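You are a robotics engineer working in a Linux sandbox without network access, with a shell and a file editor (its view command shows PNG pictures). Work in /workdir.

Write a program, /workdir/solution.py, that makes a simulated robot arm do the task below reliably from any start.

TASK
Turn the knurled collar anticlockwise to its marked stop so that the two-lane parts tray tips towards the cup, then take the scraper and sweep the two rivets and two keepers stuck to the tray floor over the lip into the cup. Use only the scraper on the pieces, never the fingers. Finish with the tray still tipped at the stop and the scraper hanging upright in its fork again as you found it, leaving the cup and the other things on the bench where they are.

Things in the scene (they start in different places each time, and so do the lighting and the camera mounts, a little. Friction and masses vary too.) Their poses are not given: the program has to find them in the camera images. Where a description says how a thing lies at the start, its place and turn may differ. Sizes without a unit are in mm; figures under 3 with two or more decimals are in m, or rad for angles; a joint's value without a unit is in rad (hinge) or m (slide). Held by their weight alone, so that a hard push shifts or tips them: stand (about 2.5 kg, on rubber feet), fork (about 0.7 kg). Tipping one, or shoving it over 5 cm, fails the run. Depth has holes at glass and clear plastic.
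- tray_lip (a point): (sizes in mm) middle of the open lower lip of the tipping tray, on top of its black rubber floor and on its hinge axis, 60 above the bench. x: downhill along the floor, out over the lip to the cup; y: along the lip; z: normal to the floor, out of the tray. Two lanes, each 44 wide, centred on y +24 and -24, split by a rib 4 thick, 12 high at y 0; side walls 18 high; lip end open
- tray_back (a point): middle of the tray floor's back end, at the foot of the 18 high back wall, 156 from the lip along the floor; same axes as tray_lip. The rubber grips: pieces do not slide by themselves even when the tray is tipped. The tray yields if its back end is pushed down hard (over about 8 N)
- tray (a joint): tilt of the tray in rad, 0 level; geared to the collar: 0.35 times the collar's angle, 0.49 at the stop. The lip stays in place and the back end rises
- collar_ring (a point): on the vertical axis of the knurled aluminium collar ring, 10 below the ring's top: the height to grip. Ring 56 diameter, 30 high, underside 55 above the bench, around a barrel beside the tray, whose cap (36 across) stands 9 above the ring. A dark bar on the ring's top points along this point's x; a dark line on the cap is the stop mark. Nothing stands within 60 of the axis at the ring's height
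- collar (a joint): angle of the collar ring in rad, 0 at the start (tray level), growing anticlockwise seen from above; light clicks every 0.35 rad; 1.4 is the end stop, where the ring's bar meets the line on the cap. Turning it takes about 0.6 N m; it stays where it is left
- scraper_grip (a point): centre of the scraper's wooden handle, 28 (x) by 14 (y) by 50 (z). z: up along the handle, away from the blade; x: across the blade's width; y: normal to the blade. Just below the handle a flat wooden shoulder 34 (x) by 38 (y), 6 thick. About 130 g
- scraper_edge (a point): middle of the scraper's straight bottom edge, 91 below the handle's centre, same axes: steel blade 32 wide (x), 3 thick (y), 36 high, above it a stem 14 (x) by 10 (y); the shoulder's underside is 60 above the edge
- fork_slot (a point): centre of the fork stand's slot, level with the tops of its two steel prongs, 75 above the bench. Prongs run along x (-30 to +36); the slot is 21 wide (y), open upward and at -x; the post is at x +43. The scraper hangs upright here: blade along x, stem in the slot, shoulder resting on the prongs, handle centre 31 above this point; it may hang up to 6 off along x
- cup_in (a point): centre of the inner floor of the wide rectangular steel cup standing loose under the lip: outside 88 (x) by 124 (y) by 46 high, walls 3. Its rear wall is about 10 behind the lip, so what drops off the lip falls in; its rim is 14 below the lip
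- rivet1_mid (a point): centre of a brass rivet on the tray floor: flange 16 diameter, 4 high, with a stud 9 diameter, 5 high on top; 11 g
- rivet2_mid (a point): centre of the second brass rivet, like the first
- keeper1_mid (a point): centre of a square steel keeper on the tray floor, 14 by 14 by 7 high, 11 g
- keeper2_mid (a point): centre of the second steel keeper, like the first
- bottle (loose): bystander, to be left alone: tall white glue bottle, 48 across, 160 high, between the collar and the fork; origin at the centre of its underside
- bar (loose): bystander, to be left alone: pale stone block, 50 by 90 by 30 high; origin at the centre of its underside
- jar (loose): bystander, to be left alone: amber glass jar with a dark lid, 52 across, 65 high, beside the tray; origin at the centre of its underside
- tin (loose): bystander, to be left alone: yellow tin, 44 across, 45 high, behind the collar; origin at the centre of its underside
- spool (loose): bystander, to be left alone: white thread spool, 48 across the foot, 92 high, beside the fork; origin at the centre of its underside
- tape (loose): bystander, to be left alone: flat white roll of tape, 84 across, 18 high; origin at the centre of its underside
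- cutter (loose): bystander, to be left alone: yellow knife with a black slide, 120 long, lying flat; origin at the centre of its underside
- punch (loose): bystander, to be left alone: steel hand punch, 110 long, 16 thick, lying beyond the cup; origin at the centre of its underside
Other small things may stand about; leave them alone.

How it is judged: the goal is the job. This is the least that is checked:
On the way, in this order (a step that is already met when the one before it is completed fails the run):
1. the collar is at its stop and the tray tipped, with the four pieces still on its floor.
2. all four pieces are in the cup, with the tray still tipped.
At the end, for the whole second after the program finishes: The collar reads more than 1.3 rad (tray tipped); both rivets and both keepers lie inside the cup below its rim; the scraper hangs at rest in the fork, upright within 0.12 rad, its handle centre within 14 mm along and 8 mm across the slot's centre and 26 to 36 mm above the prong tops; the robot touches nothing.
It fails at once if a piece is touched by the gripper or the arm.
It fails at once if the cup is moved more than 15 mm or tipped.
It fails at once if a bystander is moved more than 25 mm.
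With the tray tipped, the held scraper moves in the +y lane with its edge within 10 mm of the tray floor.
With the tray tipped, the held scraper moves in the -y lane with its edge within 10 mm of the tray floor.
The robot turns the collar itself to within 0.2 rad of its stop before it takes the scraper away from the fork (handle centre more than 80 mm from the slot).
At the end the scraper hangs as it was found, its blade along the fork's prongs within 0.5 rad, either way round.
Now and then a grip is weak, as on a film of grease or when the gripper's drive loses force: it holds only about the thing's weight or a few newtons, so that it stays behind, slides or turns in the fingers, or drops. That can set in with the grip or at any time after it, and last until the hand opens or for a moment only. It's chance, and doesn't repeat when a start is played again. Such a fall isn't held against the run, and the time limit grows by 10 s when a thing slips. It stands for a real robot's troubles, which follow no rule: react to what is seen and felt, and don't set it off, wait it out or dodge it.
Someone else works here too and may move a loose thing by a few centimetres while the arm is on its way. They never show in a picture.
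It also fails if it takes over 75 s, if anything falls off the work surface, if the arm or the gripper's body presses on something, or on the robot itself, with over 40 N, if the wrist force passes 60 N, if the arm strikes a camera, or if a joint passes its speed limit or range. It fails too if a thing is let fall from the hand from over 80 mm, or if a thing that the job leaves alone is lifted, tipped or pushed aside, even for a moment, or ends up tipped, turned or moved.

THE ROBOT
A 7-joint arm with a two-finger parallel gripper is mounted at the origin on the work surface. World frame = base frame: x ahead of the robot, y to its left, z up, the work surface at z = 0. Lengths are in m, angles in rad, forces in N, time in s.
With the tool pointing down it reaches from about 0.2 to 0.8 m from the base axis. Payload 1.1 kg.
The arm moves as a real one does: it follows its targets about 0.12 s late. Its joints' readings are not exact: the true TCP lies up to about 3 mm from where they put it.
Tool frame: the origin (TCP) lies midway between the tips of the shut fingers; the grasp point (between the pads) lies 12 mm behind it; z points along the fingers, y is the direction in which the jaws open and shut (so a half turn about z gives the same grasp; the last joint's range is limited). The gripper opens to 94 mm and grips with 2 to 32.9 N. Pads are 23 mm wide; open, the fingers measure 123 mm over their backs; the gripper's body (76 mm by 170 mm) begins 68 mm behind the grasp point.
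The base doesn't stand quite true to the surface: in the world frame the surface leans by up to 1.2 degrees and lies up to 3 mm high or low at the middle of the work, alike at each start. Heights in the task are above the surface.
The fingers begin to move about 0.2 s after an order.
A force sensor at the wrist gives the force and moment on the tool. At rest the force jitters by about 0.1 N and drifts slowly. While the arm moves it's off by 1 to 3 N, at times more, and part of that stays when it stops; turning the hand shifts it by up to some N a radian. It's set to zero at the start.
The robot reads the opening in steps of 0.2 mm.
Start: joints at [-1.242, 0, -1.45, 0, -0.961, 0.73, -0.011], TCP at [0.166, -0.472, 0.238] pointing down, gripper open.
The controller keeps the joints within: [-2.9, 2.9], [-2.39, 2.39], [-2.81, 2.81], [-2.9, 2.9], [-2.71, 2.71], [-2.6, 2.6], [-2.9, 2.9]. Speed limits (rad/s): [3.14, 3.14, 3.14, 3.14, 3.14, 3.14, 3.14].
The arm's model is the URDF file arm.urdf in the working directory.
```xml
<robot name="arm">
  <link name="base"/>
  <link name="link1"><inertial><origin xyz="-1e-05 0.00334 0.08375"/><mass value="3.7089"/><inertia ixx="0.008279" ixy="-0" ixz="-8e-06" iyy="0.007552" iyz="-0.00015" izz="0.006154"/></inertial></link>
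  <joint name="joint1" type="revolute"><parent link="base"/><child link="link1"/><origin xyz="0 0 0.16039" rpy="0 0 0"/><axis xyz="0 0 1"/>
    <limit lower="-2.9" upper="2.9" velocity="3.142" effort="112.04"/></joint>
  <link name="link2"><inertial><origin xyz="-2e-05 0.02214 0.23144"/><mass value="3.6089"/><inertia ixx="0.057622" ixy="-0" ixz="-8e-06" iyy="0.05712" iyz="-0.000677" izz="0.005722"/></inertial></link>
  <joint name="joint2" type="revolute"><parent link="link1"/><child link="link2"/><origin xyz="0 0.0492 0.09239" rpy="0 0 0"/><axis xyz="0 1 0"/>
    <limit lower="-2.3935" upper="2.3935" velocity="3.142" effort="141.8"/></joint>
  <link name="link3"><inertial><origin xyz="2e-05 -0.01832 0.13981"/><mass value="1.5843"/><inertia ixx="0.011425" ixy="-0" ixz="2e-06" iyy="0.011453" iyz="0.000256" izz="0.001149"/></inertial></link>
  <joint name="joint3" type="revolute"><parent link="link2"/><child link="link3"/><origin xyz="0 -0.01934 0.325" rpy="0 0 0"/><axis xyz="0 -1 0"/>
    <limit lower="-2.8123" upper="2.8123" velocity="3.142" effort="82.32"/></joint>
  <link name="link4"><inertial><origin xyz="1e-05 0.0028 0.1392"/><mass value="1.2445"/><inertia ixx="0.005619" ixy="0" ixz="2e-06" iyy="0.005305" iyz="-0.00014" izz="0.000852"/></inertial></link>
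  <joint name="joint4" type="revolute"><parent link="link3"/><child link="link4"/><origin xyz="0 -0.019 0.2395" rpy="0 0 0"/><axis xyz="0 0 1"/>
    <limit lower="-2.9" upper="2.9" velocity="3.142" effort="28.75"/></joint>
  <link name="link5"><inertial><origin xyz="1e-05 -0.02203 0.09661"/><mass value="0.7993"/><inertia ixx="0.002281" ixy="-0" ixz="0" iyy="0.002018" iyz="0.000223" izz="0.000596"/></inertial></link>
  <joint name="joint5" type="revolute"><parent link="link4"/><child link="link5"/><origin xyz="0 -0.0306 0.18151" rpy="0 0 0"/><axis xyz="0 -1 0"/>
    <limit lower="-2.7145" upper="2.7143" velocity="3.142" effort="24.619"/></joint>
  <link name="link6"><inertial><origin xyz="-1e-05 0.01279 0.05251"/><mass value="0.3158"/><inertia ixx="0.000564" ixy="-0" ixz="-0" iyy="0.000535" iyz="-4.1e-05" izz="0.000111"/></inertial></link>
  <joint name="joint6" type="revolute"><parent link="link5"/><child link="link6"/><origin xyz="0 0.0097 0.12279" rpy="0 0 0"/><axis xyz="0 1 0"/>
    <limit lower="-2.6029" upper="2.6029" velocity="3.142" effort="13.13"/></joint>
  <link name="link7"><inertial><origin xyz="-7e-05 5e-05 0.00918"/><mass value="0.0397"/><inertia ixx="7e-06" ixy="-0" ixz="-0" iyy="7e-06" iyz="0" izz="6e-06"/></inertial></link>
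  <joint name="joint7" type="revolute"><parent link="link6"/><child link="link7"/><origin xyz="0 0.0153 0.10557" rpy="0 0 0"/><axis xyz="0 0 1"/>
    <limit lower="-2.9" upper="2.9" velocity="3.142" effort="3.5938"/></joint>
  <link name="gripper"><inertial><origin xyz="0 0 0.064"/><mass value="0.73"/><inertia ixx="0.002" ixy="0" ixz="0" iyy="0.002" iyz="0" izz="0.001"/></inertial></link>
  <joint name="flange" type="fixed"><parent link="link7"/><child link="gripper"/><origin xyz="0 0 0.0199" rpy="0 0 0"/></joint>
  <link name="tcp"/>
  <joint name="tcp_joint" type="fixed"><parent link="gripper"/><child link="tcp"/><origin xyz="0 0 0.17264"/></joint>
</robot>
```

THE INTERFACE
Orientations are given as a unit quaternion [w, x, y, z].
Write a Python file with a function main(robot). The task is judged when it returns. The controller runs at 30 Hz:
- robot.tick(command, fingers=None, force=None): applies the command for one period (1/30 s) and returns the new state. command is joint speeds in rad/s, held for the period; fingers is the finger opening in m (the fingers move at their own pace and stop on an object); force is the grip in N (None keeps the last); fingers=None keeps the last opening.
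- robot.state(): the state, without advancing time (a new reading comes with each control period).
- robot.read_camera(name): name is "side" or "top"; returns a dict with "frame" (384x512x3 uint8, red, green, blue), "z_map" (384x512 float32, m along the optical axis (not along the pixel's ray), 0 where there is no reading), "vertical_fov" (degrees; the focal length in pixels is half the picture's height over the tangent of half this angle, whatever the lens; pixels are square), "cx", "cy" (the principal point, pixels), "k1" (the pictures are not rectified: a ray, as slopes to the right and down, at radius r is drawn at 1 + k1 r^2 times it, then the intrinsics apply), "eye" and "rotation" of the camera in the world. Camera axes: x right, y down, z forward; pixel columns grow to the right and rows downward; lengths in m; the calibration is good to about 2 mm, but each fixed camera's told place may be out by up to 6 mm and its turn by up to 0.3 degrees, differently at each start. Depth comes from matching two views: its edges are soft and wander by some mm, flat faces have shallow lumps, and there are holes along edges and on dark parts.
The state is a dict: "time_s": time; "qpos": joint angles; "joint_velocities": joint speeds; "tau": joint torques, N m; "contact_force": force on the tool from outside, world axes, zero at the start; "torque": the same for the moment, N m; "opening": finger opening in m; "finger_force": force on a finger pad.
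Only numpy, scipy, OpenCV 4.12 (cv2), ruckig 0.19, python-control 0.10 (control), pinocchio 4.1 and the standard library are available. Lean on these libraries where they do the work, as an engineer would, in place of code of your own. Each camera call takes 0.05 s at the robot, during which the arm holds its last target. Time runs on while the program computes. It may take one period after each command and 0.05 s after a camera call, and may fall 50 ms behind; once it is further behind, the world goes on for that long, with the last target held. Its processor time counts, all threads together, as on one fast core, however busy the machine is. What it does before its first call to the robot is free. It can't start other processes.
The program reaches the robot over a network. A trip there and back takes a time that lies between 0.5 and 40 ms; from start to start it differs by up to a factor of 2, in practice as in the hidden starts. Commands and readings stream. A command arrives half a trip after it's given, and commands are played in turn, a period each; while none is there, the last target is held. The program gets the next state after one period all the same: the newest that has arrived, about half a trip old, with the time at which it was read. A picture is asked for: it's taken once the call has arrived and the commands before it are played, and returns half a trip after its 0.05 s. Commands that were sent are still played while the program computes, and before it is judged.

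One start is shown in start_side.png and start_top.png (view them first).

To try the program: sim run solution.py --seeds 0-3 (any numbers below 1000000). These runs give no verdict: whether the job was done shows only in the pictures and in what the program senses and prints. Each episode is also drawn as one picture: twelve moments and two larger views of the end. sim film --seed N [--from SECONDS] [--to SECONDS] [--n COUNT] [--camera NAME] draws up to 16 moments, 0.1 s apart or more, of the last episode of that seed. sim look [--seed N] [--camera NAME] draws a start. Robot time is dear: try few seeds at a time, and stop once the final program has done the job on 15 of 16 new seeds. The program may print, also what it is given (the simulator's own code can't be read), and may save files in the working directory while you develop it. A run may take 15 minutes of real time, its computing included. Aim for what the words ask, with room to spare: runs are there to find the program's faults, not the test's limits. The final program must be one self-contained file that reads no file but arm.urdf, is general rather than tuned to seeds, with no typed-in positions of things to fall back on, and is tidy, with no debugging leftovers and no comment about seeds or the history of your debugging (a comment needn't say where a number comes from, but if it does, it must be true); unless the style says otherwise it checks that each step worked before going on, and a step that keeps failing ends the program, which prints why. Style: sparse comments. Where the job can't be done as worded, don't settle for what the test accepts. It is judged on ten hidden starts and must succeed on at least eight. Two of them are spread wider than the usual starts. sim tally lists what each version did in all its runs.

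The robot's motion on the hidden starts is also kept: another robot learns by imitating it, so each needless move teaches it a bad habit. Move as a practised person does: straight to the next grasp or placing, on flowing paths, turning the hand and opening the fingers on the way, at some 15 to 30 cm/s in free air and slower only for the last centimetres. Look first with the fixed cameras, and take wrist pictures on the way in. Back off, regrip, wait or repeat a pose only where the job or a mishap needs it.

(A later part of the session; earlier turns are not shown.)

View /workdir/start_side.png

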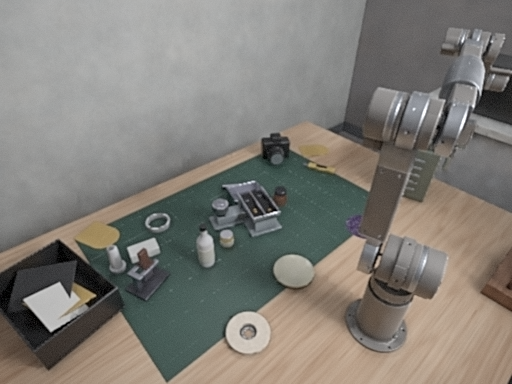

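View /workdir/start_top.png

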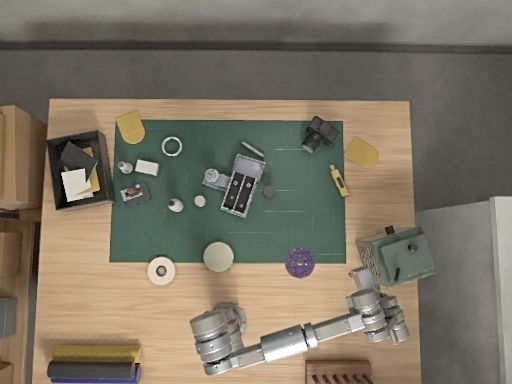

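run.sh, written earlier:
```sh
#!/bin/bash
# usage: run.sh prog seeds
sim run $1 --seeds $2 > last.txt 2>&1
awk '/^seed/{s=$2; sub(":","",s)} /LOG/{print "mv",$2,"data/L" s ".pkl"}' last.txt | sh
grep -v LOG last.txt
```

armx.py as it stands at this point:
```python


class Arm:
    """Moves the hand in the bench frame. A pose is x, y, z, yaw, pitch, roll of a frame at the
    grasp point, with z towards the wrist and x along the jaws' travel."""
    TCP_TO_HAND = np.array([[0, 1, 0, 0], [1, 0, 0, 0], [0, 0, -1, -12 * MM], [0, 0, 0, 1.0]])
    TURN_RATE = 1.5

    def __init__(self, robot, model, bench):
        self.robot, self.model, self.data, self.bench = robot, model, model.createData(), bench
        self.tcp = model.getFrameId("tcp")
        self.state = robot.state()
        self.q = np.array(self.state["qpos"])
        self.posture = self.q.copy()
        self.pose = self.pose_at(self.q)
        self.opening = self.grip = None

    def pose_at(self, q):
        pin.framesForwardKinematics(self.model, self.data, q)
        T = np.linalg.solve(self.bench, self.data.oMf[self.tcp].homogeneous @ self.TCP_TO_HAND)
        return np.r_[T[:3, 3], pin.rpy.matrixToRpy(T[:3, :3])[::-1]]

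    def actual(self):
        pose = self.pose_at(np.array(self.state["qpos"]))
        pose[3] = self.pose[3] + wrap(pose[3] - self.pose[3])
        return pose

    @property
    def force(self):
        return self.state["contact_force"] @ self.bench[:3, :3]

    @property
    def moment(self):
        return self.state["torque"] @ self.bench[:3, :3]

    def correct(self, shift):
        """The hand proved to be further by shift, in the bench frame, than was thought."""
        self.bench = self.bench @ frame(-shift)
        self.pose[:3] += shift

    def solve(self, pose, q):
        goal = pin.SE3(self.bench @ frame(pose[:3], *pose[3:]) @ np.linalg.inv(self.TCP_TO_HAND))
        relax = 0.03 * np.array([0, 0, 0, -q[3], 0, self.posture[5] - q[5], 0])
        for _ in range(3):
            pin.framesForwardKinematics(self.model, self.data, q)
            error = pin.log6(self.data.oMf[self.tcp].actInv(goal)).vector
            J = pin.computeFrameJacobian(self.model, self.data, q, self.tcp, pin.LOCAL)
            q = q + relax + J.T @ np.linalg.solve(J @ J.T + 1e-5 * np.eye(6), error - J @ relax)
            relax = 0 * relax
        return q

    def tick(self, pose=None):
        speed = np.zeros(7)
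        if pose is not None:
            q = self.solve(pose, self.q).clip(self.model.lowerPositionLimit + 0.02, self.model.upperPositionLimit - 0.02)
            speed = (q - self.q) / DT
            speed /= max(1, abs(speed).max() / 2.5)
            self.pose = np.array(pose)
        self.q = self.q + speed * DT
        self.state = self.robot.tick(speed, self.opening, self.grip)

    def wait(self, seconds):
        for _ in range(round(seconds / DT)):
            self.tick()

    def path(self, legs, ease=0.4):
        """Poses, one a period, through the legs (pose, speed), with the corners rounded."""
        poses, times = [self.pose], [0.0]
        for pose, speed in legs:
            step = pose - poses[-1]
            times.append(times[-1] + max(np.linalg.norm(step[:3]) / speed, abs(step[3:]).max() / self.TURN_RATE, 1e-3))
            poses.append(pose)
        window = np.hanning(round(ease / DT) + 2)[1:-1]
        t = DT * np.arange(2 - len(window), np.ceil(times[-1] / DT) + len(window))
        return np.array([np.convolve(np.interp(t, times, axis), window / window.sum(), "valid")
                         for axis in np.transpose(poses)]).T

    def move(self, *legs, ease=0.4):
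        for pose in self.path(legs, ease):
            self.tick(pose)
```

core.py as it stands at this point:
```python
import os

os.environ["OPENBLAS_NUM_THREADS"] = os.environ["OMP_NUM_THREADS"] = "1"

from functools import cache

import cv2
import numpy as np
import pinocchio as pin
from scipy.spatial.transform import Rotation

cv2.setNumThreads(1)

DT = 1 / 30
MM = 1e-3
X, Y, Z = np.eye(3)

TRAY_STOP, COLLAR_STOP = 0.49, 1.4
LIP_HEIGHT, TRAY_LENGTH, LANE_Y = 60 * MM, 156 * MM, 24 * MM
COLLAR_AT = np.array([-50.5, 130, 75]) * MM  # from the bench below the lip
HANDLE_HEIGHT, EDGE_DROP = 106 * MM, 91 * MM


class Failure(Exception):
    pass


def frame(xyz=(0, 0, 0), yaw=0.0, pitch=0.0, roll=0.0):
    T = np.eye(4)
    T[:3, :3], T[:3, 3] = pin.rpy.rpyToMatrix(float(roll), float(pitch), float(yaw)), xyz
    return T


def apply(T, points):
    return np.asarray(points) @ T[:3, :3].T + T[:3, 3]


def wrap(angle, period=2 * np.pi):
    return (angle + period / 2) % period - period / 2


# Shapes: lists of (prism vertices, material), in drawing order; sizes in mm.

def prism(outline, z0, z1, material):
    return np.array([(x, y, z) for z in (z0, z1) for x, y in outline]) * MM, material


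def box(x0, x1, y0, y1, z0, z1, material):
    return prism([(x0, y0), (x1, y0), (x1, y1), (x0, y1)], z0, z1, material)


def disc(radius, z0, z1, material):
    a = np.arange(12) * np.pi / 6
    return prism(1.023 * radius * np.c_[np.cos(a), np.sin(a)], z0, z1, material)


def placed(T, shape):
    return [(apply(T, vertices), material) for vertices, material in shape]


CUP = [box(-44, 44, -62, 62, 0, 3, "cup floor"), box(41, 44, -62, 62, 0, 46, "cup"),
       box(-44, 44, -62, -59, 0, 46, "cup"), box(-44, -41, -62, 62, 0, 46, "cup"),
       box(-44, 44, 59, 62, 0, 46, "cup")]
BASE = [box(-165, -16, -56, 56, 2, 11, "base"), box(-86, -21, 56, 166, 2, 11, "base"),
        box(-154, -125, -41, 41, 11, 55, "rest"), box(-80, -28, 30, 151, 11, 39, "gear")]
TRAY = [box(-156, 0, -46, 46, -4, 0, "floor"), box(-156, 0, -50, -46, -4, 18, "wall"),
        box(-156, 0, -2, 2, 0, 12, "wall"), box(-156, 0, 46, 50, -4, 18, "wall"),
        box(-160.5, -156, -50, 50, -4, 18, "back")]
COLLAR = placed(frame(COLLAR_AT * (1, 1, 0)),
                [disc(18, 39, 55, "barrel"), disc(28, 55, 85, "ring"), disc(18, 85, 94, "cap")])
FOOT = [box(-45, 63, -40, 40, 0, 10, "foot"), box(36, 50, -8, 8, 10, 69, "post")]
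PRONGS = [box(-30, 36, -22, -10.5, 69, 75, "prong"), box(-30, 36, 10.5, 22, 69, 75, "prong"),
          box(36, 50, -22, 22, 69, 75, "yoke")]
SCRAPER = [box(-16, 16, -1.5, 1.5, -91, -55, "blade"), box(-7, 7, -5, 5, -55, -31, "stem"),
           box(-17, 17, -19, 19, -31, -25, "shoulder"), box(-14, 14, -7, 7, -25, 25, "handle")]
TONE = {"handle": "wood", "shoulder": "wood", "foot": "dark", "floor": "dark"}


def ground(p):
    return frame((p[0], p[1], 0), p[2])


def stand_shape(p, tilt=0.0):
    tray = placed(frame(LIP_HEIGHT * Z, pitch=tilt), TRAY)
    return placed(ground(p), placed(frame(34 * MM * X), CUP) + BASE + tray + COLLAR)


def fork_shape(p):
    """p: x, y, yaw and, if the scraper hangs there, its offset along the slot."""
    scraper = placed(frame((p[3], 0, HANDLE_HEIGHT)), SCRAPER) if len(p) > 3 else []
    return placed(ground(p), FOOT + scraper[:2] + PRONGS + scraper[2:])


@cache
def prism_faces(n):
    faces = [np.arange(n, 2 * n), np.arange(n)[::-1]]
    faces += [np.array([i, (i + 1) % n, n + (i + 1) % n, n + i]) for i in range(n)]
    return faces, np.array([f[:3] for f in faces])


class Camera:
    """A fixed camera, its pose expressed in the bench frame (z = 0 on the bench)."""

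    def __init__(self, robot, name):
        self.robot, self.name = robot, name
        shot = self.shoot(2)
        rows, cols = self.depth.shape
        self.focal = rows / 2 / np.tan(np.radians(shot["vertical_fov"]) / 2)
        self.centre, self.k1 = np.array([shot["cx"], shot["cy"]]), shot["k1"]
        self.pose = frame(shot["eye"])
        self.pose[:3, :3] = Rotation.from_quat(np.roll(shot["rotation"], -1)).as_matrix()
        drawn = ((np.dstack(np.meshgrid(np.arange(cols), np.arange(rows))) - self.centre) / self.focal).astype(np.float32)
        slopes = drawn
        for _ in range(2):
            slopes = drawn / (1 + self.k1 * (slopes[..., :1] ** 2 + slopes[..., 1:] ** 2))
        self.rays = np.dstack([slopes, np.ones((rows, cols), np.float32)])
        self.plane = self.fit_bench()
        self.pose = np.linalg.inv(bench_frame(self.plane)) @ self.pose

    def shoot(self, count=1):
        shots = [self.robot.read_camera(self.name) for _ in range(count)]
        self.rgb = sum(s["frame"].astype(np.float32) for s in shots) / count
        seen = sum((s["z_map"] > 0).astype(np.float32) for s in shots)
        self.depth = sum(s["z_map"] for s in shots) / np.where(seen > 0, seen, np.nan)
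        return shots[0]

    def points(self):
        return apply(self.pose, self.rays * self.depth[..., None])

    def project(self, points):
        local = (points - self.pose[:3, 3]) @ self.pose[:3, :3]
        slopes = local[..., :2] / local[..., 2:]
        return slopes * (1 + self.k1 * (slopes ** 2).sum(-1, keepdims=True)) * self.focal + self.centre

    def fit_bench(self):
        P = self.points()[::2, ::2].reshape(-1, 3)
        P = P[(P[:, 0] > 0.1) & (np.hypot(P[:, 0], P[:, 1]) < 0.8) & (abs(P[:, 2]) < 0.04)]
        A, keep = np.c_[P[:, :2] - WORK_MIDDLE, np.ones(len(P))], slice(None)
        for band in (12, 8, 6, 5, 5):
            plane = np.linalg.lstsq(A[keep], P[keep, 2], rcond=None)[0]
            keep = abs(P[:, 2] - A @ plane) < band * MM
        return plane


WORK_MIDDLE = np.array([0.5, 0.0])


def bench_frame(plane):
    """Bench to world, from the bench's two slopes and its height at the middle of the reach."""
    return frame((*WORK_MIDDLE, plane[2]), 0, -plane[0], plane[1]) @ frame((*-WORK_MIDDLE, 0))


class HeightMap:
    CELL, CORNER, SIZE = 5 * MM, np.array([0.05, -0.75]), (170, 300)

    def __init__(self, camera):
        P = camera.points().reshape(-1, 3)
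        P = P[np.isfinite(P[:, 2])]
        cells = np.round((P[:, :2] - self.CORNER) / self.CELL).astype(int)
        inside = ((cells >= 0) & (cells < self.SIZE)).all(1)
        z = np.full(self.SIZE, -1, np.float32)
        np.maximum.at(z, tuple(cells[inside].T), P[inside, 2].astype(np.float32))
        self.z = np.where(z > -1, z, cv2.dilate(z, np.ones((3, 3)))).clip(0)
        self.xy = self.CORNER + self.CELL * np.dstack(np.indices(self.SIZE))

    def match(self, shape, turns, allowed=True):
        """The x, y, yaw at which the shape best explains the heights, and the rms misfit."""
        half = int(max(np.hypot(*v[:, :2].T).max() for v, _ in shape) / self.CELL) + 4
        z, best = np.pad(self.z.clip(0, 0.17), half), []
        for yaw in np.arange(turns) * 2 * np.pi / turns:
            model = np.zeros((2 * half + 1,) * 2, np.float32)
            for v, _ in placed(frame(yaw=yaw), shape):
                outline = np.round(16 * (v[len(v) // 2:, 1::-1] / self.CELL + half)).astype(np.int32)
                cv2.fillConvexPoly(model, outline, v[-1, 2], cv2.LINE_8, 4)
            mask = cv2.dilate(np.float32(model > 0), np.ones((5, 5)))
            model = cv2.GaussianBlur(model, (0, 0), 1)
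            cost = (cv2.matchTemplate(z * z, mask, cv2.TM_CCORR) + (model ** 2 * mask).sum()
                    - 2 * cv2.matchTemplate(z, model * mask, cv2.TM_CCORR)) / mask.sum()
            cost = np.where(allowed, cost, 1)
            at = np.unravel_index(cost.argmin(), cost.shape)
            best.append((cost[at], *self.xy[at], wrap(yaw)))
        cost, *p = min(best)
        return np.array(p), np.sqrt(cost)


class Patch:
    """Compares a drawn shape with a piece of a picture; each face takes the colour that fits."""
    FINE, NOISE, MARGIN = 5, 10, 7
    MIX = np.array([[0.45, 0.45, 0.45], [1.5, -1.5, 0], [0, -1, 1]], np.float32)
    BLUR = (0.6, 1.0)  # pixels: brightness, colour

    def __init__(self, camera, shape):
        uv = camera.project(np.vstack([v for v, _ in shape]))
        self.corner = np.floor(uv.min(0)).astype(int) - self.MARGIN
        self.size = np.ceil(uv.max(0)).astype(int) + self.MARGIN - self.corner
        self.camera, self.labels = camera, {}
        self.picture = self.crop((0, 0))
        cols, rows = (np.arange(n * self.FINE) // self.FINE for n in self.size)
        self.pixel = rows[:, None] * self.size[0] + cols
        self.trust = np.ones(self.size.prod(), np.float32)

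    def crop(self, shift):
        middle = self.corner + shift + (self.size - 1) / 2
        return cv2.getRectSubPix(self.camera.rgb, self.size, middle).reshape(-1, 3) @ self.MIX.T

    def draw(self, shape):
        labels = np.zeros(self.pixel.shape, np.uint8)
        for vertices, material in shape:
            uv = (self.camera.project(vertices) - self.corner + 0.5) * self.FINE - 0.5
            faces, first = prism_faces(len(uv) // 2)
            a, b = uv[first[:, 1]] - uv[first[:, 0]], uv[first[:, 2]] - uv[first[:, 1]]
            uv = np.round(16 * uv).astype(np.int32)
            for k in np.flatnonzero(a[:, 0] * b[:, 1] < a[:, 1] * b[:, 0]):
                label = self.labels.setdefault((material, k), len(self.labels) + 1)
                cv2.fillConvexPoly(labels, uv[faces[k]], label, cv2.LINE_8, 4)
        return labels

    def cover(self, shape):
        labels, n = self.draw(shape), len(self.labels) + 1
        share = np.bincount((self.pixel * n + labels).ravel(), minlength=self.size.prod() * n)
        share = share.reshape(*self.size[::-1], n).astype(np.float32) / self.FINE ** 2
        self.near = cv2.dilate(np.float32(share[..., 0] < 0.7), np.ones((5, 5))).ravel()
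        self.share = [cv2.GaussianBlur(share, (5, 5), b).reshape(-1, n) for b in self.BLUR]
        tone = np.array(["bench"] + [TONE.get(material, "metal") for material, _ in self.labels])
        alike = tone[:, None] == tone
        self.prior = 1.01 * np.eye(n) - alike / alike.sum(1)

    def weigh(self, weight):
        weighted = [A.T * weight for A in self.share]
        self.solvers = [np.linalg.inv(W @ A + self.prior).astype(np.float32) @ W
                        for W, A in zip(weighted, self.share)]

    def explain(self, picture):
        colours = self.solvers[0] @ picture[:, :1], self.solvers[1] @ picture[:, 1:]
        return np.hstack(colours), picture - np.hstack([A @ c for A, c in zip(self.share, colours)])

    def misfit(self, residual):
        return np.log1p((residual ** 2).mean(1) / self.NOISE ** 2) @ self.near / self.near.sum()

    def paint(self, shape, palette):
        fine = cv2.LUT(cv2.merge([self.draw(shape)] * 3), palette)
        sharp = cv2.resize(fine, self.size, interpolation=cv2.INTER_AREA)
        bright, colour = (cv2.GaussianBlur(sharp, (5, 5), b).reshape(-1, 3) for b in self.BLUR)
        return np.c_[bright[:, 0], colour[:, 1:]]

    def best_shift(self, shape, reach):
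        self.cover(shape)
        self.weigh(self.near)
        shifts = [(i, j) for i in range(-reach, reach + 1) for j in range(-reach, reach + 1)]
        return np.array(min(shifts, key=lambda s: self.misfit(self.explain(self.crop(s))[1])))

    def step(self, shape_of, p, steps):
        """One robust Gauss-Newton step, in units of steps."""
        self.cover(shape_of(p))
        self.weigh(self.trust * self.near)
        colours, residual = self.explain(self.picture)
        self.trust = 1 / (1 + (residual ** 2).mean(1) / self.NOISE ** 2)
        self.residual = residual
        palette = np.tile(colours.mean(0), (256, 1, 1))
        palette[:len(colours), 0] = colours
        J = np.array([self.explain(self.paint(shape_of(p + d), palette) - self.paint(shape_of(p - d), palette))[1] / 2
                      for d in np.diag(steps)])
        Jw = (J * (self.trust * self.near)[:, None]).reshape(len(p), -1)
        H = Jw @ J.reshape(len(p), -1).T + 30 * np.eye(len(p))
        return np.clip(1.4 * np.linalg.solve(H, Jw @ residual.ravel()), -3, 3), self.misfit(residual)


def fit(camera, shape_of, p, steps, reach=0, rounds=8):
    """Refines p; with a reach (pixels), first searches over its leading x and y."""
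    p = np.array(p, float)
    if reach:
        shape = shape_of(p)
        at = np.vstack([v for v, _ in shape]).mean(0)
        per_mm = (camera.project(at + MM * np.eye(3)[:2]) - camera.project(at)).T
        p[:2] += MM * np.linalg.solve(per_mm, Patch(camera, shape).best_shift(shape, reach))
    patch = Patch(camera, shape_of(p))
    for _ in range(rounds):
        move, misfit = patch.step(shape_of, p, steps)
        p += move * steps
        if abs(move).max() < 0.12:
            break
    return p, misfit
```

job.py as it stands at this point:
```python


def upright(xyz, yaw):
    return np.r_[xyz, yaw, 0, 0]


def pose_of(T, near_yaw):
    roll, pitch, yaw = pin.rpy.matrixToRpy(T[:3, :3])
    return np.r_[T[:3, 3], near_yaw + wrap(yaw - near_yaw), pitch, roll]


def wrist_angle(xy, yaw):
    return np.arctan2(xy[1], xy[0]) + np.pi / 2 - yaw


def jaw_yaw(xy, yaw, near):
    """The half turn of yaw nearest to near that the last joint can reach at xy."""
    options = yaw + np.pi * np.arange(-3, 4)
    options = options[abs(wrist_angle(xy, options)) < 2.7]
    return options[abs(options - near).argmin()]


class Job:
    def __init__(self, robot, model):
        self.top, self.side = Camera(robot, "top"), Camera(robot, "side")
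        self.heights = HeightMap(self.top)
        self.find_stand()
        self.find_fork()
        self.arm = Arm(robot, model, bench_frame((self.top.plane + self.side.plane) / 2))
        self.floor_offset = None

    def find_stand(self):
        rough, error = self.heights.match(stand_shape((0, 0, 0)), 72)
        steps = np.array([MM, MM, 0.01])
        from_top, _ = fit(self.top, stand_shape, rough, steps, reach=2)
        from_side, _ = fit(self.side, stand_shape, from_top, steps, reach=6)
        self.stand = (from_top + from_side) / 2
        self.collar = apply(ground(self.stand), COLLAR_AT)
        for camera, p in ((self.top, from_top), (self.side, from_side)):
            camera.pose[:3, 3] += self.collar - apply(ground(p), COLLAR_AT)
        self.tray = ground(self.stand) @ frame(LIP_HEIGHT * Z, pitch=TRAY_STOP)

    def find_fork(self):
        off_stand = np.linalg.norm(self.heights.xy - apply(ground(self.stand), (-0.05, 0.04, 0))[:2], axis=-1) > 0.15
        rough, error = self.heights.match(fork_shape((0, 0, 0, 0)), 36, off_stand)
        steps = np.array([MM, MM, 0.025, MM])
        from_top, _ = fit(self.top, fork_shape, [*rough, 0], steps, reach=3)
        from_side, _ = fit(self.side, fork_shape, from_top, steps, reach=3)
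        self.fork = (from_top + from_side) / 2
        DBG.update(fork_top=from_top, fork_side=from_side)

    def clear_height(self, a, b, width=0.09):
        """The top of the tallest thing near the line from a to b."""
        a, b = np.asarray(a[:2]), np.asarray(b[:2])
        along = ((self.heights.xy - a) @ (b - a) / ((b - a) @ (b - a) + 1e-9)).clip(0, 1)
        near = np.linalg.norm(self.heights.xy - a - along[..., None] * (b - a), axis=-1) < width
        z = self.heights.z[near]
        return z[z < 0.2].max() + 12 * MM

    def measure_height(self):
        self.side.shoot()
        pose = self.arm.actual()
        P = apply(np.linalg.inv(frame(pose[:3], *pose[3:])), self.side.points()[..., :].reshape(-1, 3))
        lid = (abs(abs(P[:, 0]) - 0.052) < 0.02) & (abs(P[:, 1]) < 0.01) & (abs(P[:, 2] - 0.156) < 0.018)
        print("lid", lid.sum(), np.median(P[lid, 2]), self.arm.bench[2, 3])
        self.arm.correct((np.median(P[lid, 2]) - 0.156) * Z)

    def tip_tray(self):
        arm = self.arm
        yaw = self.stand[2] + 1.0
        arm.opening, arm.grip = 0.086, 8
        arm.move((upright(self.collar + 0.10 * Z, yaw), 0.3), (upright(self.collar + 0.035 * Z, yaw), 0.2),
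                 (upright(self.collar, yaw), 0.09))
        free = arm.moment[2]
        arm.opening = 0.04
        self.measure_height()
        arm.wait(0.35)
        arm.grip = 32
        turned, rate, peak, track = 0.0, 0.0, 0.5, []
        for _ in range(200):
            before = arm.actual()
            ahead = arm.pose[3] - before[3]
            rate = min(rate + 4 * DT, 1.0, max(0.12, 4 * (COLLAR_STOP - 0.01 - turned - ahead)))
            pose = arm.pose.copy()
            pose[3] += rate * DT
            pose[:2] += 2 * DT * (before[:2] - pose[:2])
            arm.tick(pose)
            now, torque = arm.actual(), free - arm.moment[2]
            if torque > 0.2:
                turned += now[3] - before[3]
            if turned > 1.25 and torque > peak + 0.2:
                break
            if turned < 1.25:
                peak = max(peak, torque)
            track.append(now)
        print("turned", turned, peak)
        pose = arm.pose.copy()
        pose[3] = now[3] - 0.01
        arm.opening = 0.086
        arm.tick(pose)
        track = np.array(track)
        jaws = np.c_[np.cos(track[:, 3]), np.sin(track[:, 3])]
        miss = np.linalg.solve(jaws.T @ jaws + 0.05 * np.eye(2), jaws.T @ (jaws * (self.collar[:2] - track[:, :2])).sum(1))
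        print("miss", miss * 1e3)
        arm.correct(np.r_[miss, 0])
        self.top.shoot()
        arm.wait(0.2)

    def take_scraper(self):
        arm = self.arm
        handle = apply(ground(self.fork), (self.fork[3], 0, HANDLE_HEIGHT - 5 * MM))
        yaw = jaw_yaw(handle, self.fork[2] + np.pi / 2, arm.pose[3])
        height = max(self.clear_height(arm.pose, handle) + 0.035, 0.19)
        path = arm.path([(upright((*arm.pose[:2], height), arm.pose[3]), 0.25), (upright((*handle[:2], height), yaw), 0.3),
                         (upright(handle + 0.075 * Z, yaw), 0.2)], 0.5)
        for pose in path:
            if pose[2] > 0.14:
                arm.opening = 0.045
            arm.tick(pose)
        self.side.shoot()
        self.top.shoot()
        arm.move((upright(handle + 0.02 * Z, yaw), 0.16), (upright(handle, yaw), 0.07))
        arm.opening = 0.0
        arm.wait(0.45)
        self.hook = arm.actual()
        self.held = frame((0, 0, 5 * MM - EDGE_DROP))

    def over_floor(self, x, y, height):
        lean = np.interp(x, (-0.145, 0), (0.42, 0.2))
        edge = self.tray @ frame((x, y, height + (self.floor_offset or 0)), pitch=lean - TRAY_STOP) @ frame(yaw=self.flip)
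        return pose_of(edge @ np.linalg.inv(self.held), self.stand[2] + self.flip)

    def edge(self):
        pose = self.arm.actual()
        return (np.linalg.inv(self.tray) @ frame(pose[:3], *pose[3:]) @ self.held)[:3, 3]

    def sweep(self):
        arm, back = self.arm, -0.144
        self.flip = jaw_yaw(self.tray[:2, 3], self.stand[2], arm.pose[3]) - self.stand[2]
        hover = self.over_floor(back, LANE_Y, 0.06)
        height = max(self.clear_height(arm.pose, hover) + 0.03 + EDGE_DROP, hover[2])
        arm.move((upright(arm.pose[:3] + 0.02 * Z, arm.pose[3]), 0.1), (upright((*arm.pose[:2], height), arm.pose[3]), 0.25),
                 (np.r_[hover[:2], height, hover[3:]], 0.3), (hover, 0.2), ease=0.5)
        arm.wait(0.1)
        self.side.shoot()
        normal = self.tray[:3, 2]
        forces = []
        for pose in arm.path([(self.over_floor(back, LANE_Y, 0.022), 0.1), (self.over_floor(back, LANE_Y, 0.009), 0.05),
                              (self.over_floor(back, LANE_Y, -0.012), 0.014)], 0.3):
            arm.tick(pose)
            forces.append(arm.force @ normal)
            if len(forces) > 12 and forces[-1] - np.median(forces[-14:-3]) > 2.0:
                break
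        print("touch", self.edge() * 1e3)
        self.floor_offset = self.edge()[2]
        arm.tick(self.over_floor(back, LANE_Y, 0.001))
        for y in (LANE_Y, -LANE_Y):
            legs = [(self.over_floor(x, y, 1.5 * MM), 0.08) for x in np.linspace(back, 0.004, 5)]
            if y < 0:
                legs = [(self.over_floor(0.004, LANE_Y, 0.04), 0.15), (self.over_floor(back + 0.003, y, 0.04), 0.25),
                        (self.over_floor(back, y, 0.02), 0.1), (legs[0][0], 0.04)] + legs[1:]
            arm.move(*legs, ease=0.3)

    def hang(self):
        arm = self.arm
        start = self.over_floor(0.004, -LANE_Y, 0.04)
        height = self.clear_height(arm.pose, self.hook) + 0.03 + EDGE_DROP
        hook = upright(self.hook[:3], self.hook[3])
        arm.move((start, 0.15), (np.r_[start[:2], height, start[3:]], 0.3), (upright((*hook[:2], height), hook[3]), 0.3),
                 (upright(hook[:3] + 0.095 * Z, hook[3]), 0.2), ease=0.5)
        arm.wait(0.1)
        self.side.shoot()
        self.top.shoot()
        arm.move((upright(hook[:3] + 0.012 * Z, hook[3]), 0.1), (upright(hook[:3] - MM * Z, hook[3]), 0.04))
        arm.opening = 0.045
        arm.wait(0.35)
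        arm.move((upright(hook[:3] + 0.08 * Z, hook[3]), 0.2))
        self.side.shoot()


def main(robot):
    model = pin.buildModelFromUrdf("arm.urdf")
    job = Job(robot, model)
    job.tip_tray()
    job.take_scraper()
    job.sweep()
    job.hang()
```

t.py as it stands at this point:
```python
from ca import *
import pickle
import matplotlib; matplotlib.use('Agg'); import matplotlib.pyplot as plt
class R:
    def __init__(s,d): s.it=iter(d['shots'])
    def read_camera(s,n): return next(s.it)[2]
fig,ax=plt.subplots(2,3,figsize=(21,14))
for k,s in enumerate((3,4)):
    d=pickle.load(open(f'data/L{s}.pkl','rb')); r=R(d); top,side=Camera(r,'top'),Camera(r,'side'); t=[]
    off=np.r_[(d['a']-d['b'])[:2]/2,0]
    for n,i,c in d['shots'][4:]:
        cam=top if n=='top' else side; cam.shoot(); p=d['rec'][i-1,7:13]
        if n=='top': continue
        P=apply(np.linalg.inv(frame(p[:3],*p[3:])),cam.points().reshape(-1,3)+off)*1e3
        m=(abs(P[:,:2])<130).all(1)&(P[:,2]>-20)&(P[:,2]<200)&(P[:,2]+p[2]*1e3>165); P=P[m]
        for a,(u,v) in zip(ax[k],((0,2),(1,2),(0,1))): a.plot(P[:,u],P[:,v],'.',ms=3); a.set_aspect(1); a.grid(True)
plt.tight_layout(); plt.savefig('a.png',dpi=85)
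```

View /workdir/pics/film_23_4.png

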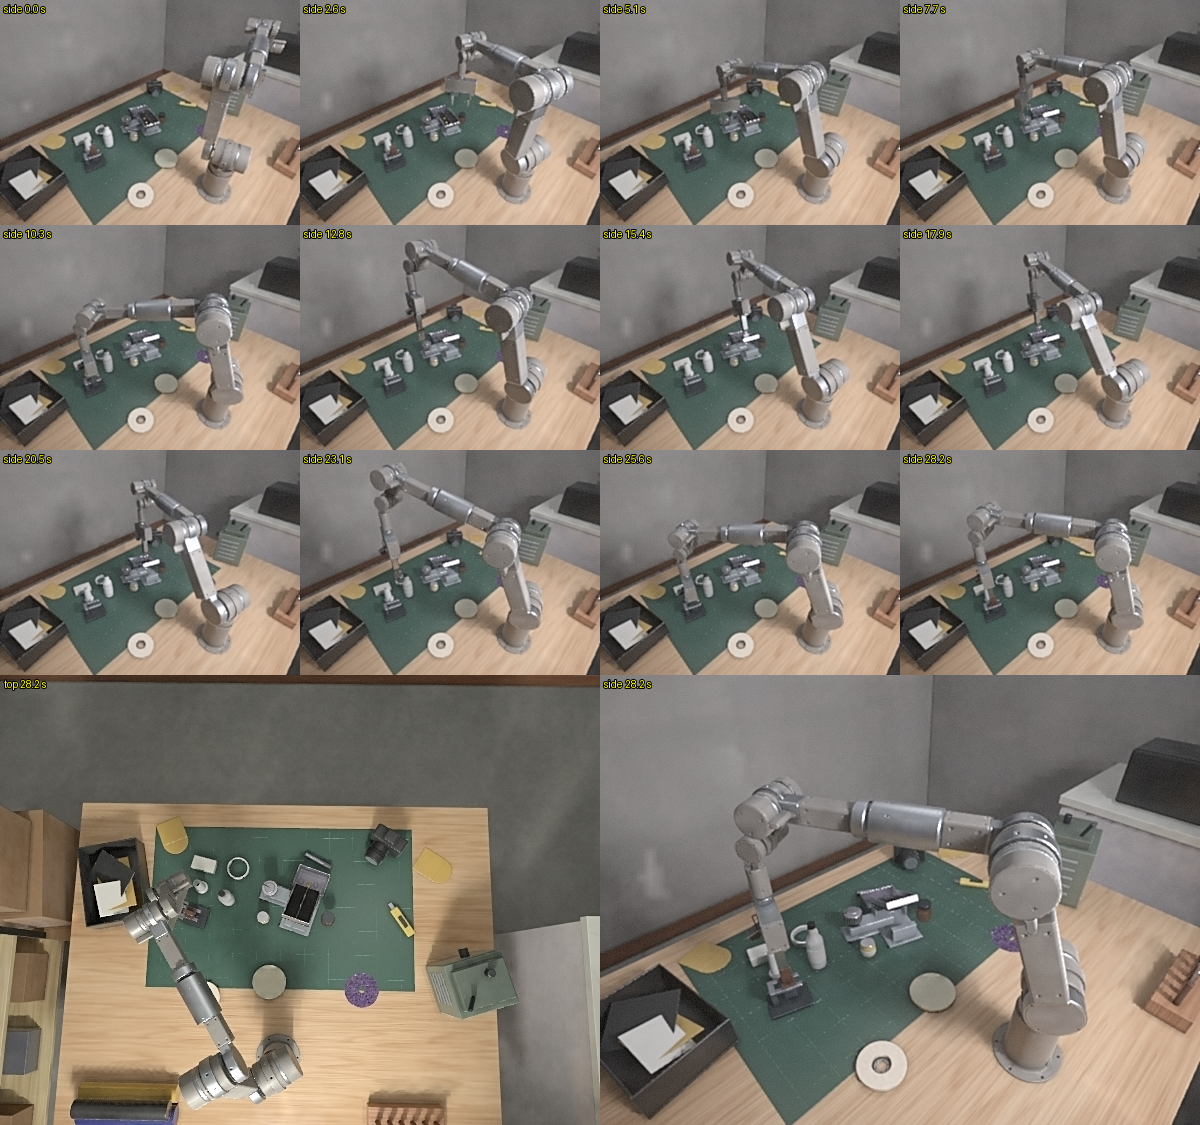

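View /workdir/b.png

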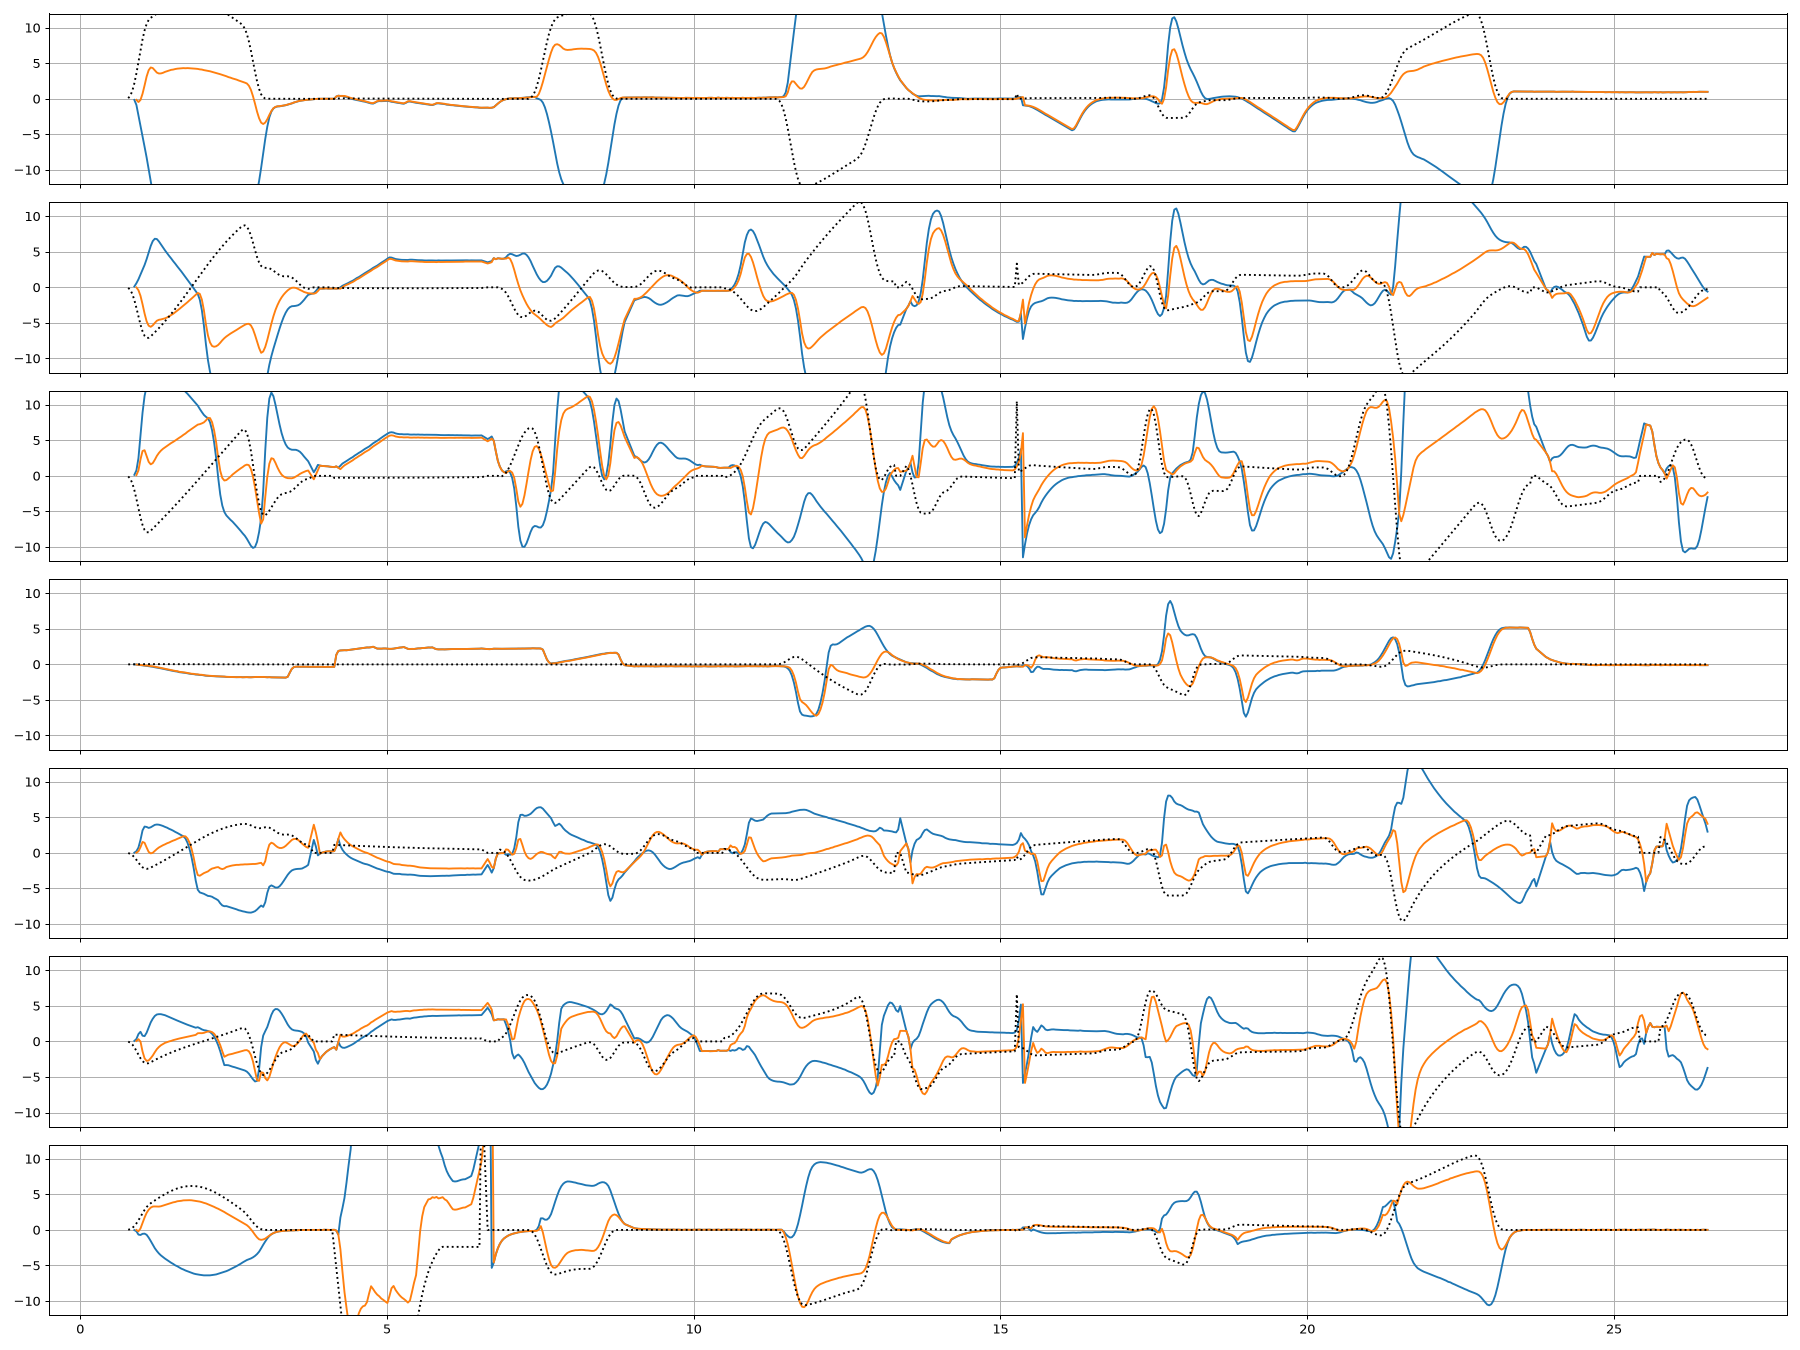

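```bash
cd /workdir; python - <<'E'
s=open('armx.py').read()
a=s.index("    def solve(self"); b=s.index("    def wait(")
s=s[:a]+'''    def solve(self, pose, q):
        goal = pin.SE3(self.bench @ frame(pose[:3], *pose[3:]) @ np.linalg.inv(self.TCP_TO_HAND))
        travel = np.linalg.norm(pose[:3] - self.pose[:3])
        relax = min(4 * travel, 0.04) * np.array([0, 0, 0, -q[3], 0, self.posture[5] - q[5], 0])
        for _ in range(3):
            pin.framesForwardKinematics(self.model, self.data, q)
            error = pin.log6(self.data.oMf[self.tcp].actInv(goal)).vector
            J = pin.computeFrameJacobian(self.model, self.data, q, self.tcp, pin.LOCAL)
            q = q + relax + J.T @ np.linalg.solve(J @ J.T + 1e-5 * np.eye(6), error - J @ relax)
            relax = 0 * relax
        return q

    def tick(self, pose=None):
        if pose is not None:
            q = self.solve(pose, self.q).clip(self.model.lowerPositionLimit + 0.02, self.model.upperPositionLimit - 0.02)
            self.q = self.q + (q - self.q) / max(1, abs(q - self.q).max() / (2.4 * DT))
            self.pose = np.array(pose)
        # The joints stick when they reverse; lead them by what they trail behind their usual lag.
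        trail = (self.recent[0] + self.recent[1]) / 2 - self.state["qpos"]
        self.lead += 0.5 * (self.stiffen * trail.clip(-0.008, 0.008) - self.lead)
        target = self.q + self.lead
        self.state = self.robot.tick((target - self.sent) / DT, self.opening, self.grip)
        self.sent = target
        self.recent.append(self.q)

'''+s[b:]
s=s.replace("""        self.posture = self.q.copy()
""","""        self.posture, self.sent, self.recent = self.q, self.q, deque([self.q] * 5, 5)
        self.lead, self.stiffen = np.zeros(7), 1.0
""")
open('armx.py','w').write(s)
s=open('core.py').read().replace("from functools","from collections import deque\nfrom functools"); open('core.py','w').write(s)
s=open('job.py').read()
s=s.replace("        arm.opening = 0.04\n","        arm.opening, arm.stiffen = 0.04, 0\n").replace("        self.top.shoot()\n        arm.wait(0.2)\n","        self.top.shoot()\n        arm.wait(0.2)\n        arm.stiffen = 1\n")
s=s.replace("(upright(hook[:3] - MM * Z, hook[3]), 0.04))","(upright(hook[:3] + 0.5*MM * Z, hook[3]), 0.04))")
open('job.py','w').write(s)
E
cat core.py armx.py job.py logx.py dev.py > exp.py; ./run.sh exp.py 5-12 | grep -v drawn
cat > ov.py <<'E'
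import pickle,sys,numpy as np
import matplotlib; matplotlib.use('Agg'); import matplotlib.pyplot as plt
S=sys.argv[1:]
fig,ax=plt.subplots(len(S),3,figsize=(22,2*len(S)),squeeze=False)
for a,s in zip(ax,S):
    try: r=pickle.load(open(f'data/L{s}.pkl','rb'))['rec']
    except Exception: continue
    t=r[:,0]; a[0].plot(t,r[:,19]*1e3,t,r[:,20],t,-r[:,18]*50); a[0].set_ylabel(s); a[1].plot(t,r[:,13:16])
    m=(r[:,23]<.02)&(abs(r[:,22])<.04)&(r[:,21]!=0); 
    a[2].plot(t[m],abs(r[m,22])*1e3-24,'.',t[m],r[m,23]*1e3,'.'); a[2].set_ylim(-6,8)
    for x in a: x.grid()
plt.tight_layout(); plt.savefig('a.png',dpi=88)
E
python ov.py 5 6 7 8 9 10 11 12
```

View /workdir/a.png

```text
seed 5: ran (29.1 s, 0.47 s of it while the program computed)
  peaks (forces smoothed over 0.04 s; joint_speed as a share of its limit): {'wrist_N': 7.6, 'joint_speed': 0.32}
  printed:
    lid 70 0.1533196421695548 -0.004094437687195443
    turned 1.4255927152845342 0.7593196265544554
    miss [0.815 0.245]
    touch [-143.851   23.774   -0.334]
seed 6: ran (29.8 s, 0.52 s of it while the program computed)
  peaks (forces smoothed over 0.04 s; joint_speed as a share of its limit): {'wrist_N': 9.14, 'joint_speed': 0.33}
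  printed:
    lid 70 0.16076532993814213 0.0021646156306168833
    turned 1.3488848309490595 0.6376478498883832
    miss [-0.051 -1.067]
    touch [-143.897   23.688   -2.047]
seed 7: stopped at 26.92 s: the force at the wrist passed 60 N (26.92 s, 0.42 s of it while the program computed)
  peaks (forces smoothed over 0.04 s; joint_speed as a share of its limit): {'wrist_N': 60.25, 'joint_speed': 0.33}
  printed:
    lid 68 0.1605525137510934 0.004601404088653157
    turned 1.412214016495879 0.6927915225800949
    miss [-1.313  2.561]
    touch [-143.941   23.966  -11.482]
seed 8: ran (28.26 s, 0.48 s of it while the program computed)
  peaks (forces smoothed over 0.04 s; joint_speed as a share of its limit): {'wrist_N': 8.61, 'joint_speed': 0.33}
  printed:
    lid 84 0.16129002348370702 0.006201935688568572
    turned 1.4197385737193886 0.6513963108174365
    miss [-2.1   -1.115]
    touch [-143.902   23.89    -0.946]
seed 9: ran (28.39 s, 0.51 s of it while the program computed)
  peaks (forces smoothed over 0.04 s; joint_speed as a share of its limit): {'wrist_N': 12.3, 'joint_speed': 0.33}
  printed:
    lid 83 0.15361199227409714 9.704415128108739e-05
    turned 1.4145803054943413 0.654567827046394
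    miss [0.198 1.725]
    touch [-143.988   23.854   11.91 ]
seed 10: ran (28.55 s, 0.5 s of it while the program computed)
  peaks (forces smoothed over 0.04 s; joint_speed as a share of its limit): {'wrist_N': 12.24, 'joint_speed': 0.32}
  printed:
    lid 82 0.1551723008165592 -2.1640616479632225e-05
    turned 1.4438887165231291 0.695778837492874
    miss [1.271 1.132]
    touch [-143.793   23.691    2.645]
seed 11: ran (30.77 s, 0.44 s of it while the program computed)
  peaks (forces smoothed over 0.04 s; joint_speed as a share of its limit): {'wrist_N': 9.95, 'joint_speed': 0.43}
  printed:
    lid 58 0.1608417029329388 0.00549877782427452
    turned 1.4150306812865892 0.658944348118087
    miss [-1.722  0.864]
    touch [-143.885   24.228   -1.175]
seed 12: ran (27.22 s, 0.5 s of it while the program computed)
  peaks (forces smoothed over 0.04 s; joint_speed as a share of its limit): {'wrist_N': 22.26, 'joint_speed': 0.33}
  printed:
    lid 73 0.15937519020309565 0.003889130332918764
    turned 1.4432232803378349 0.7154359960633991
    miss [2.726 3.498]
    touch [-143.835   24.258    2.799]
8 run
```

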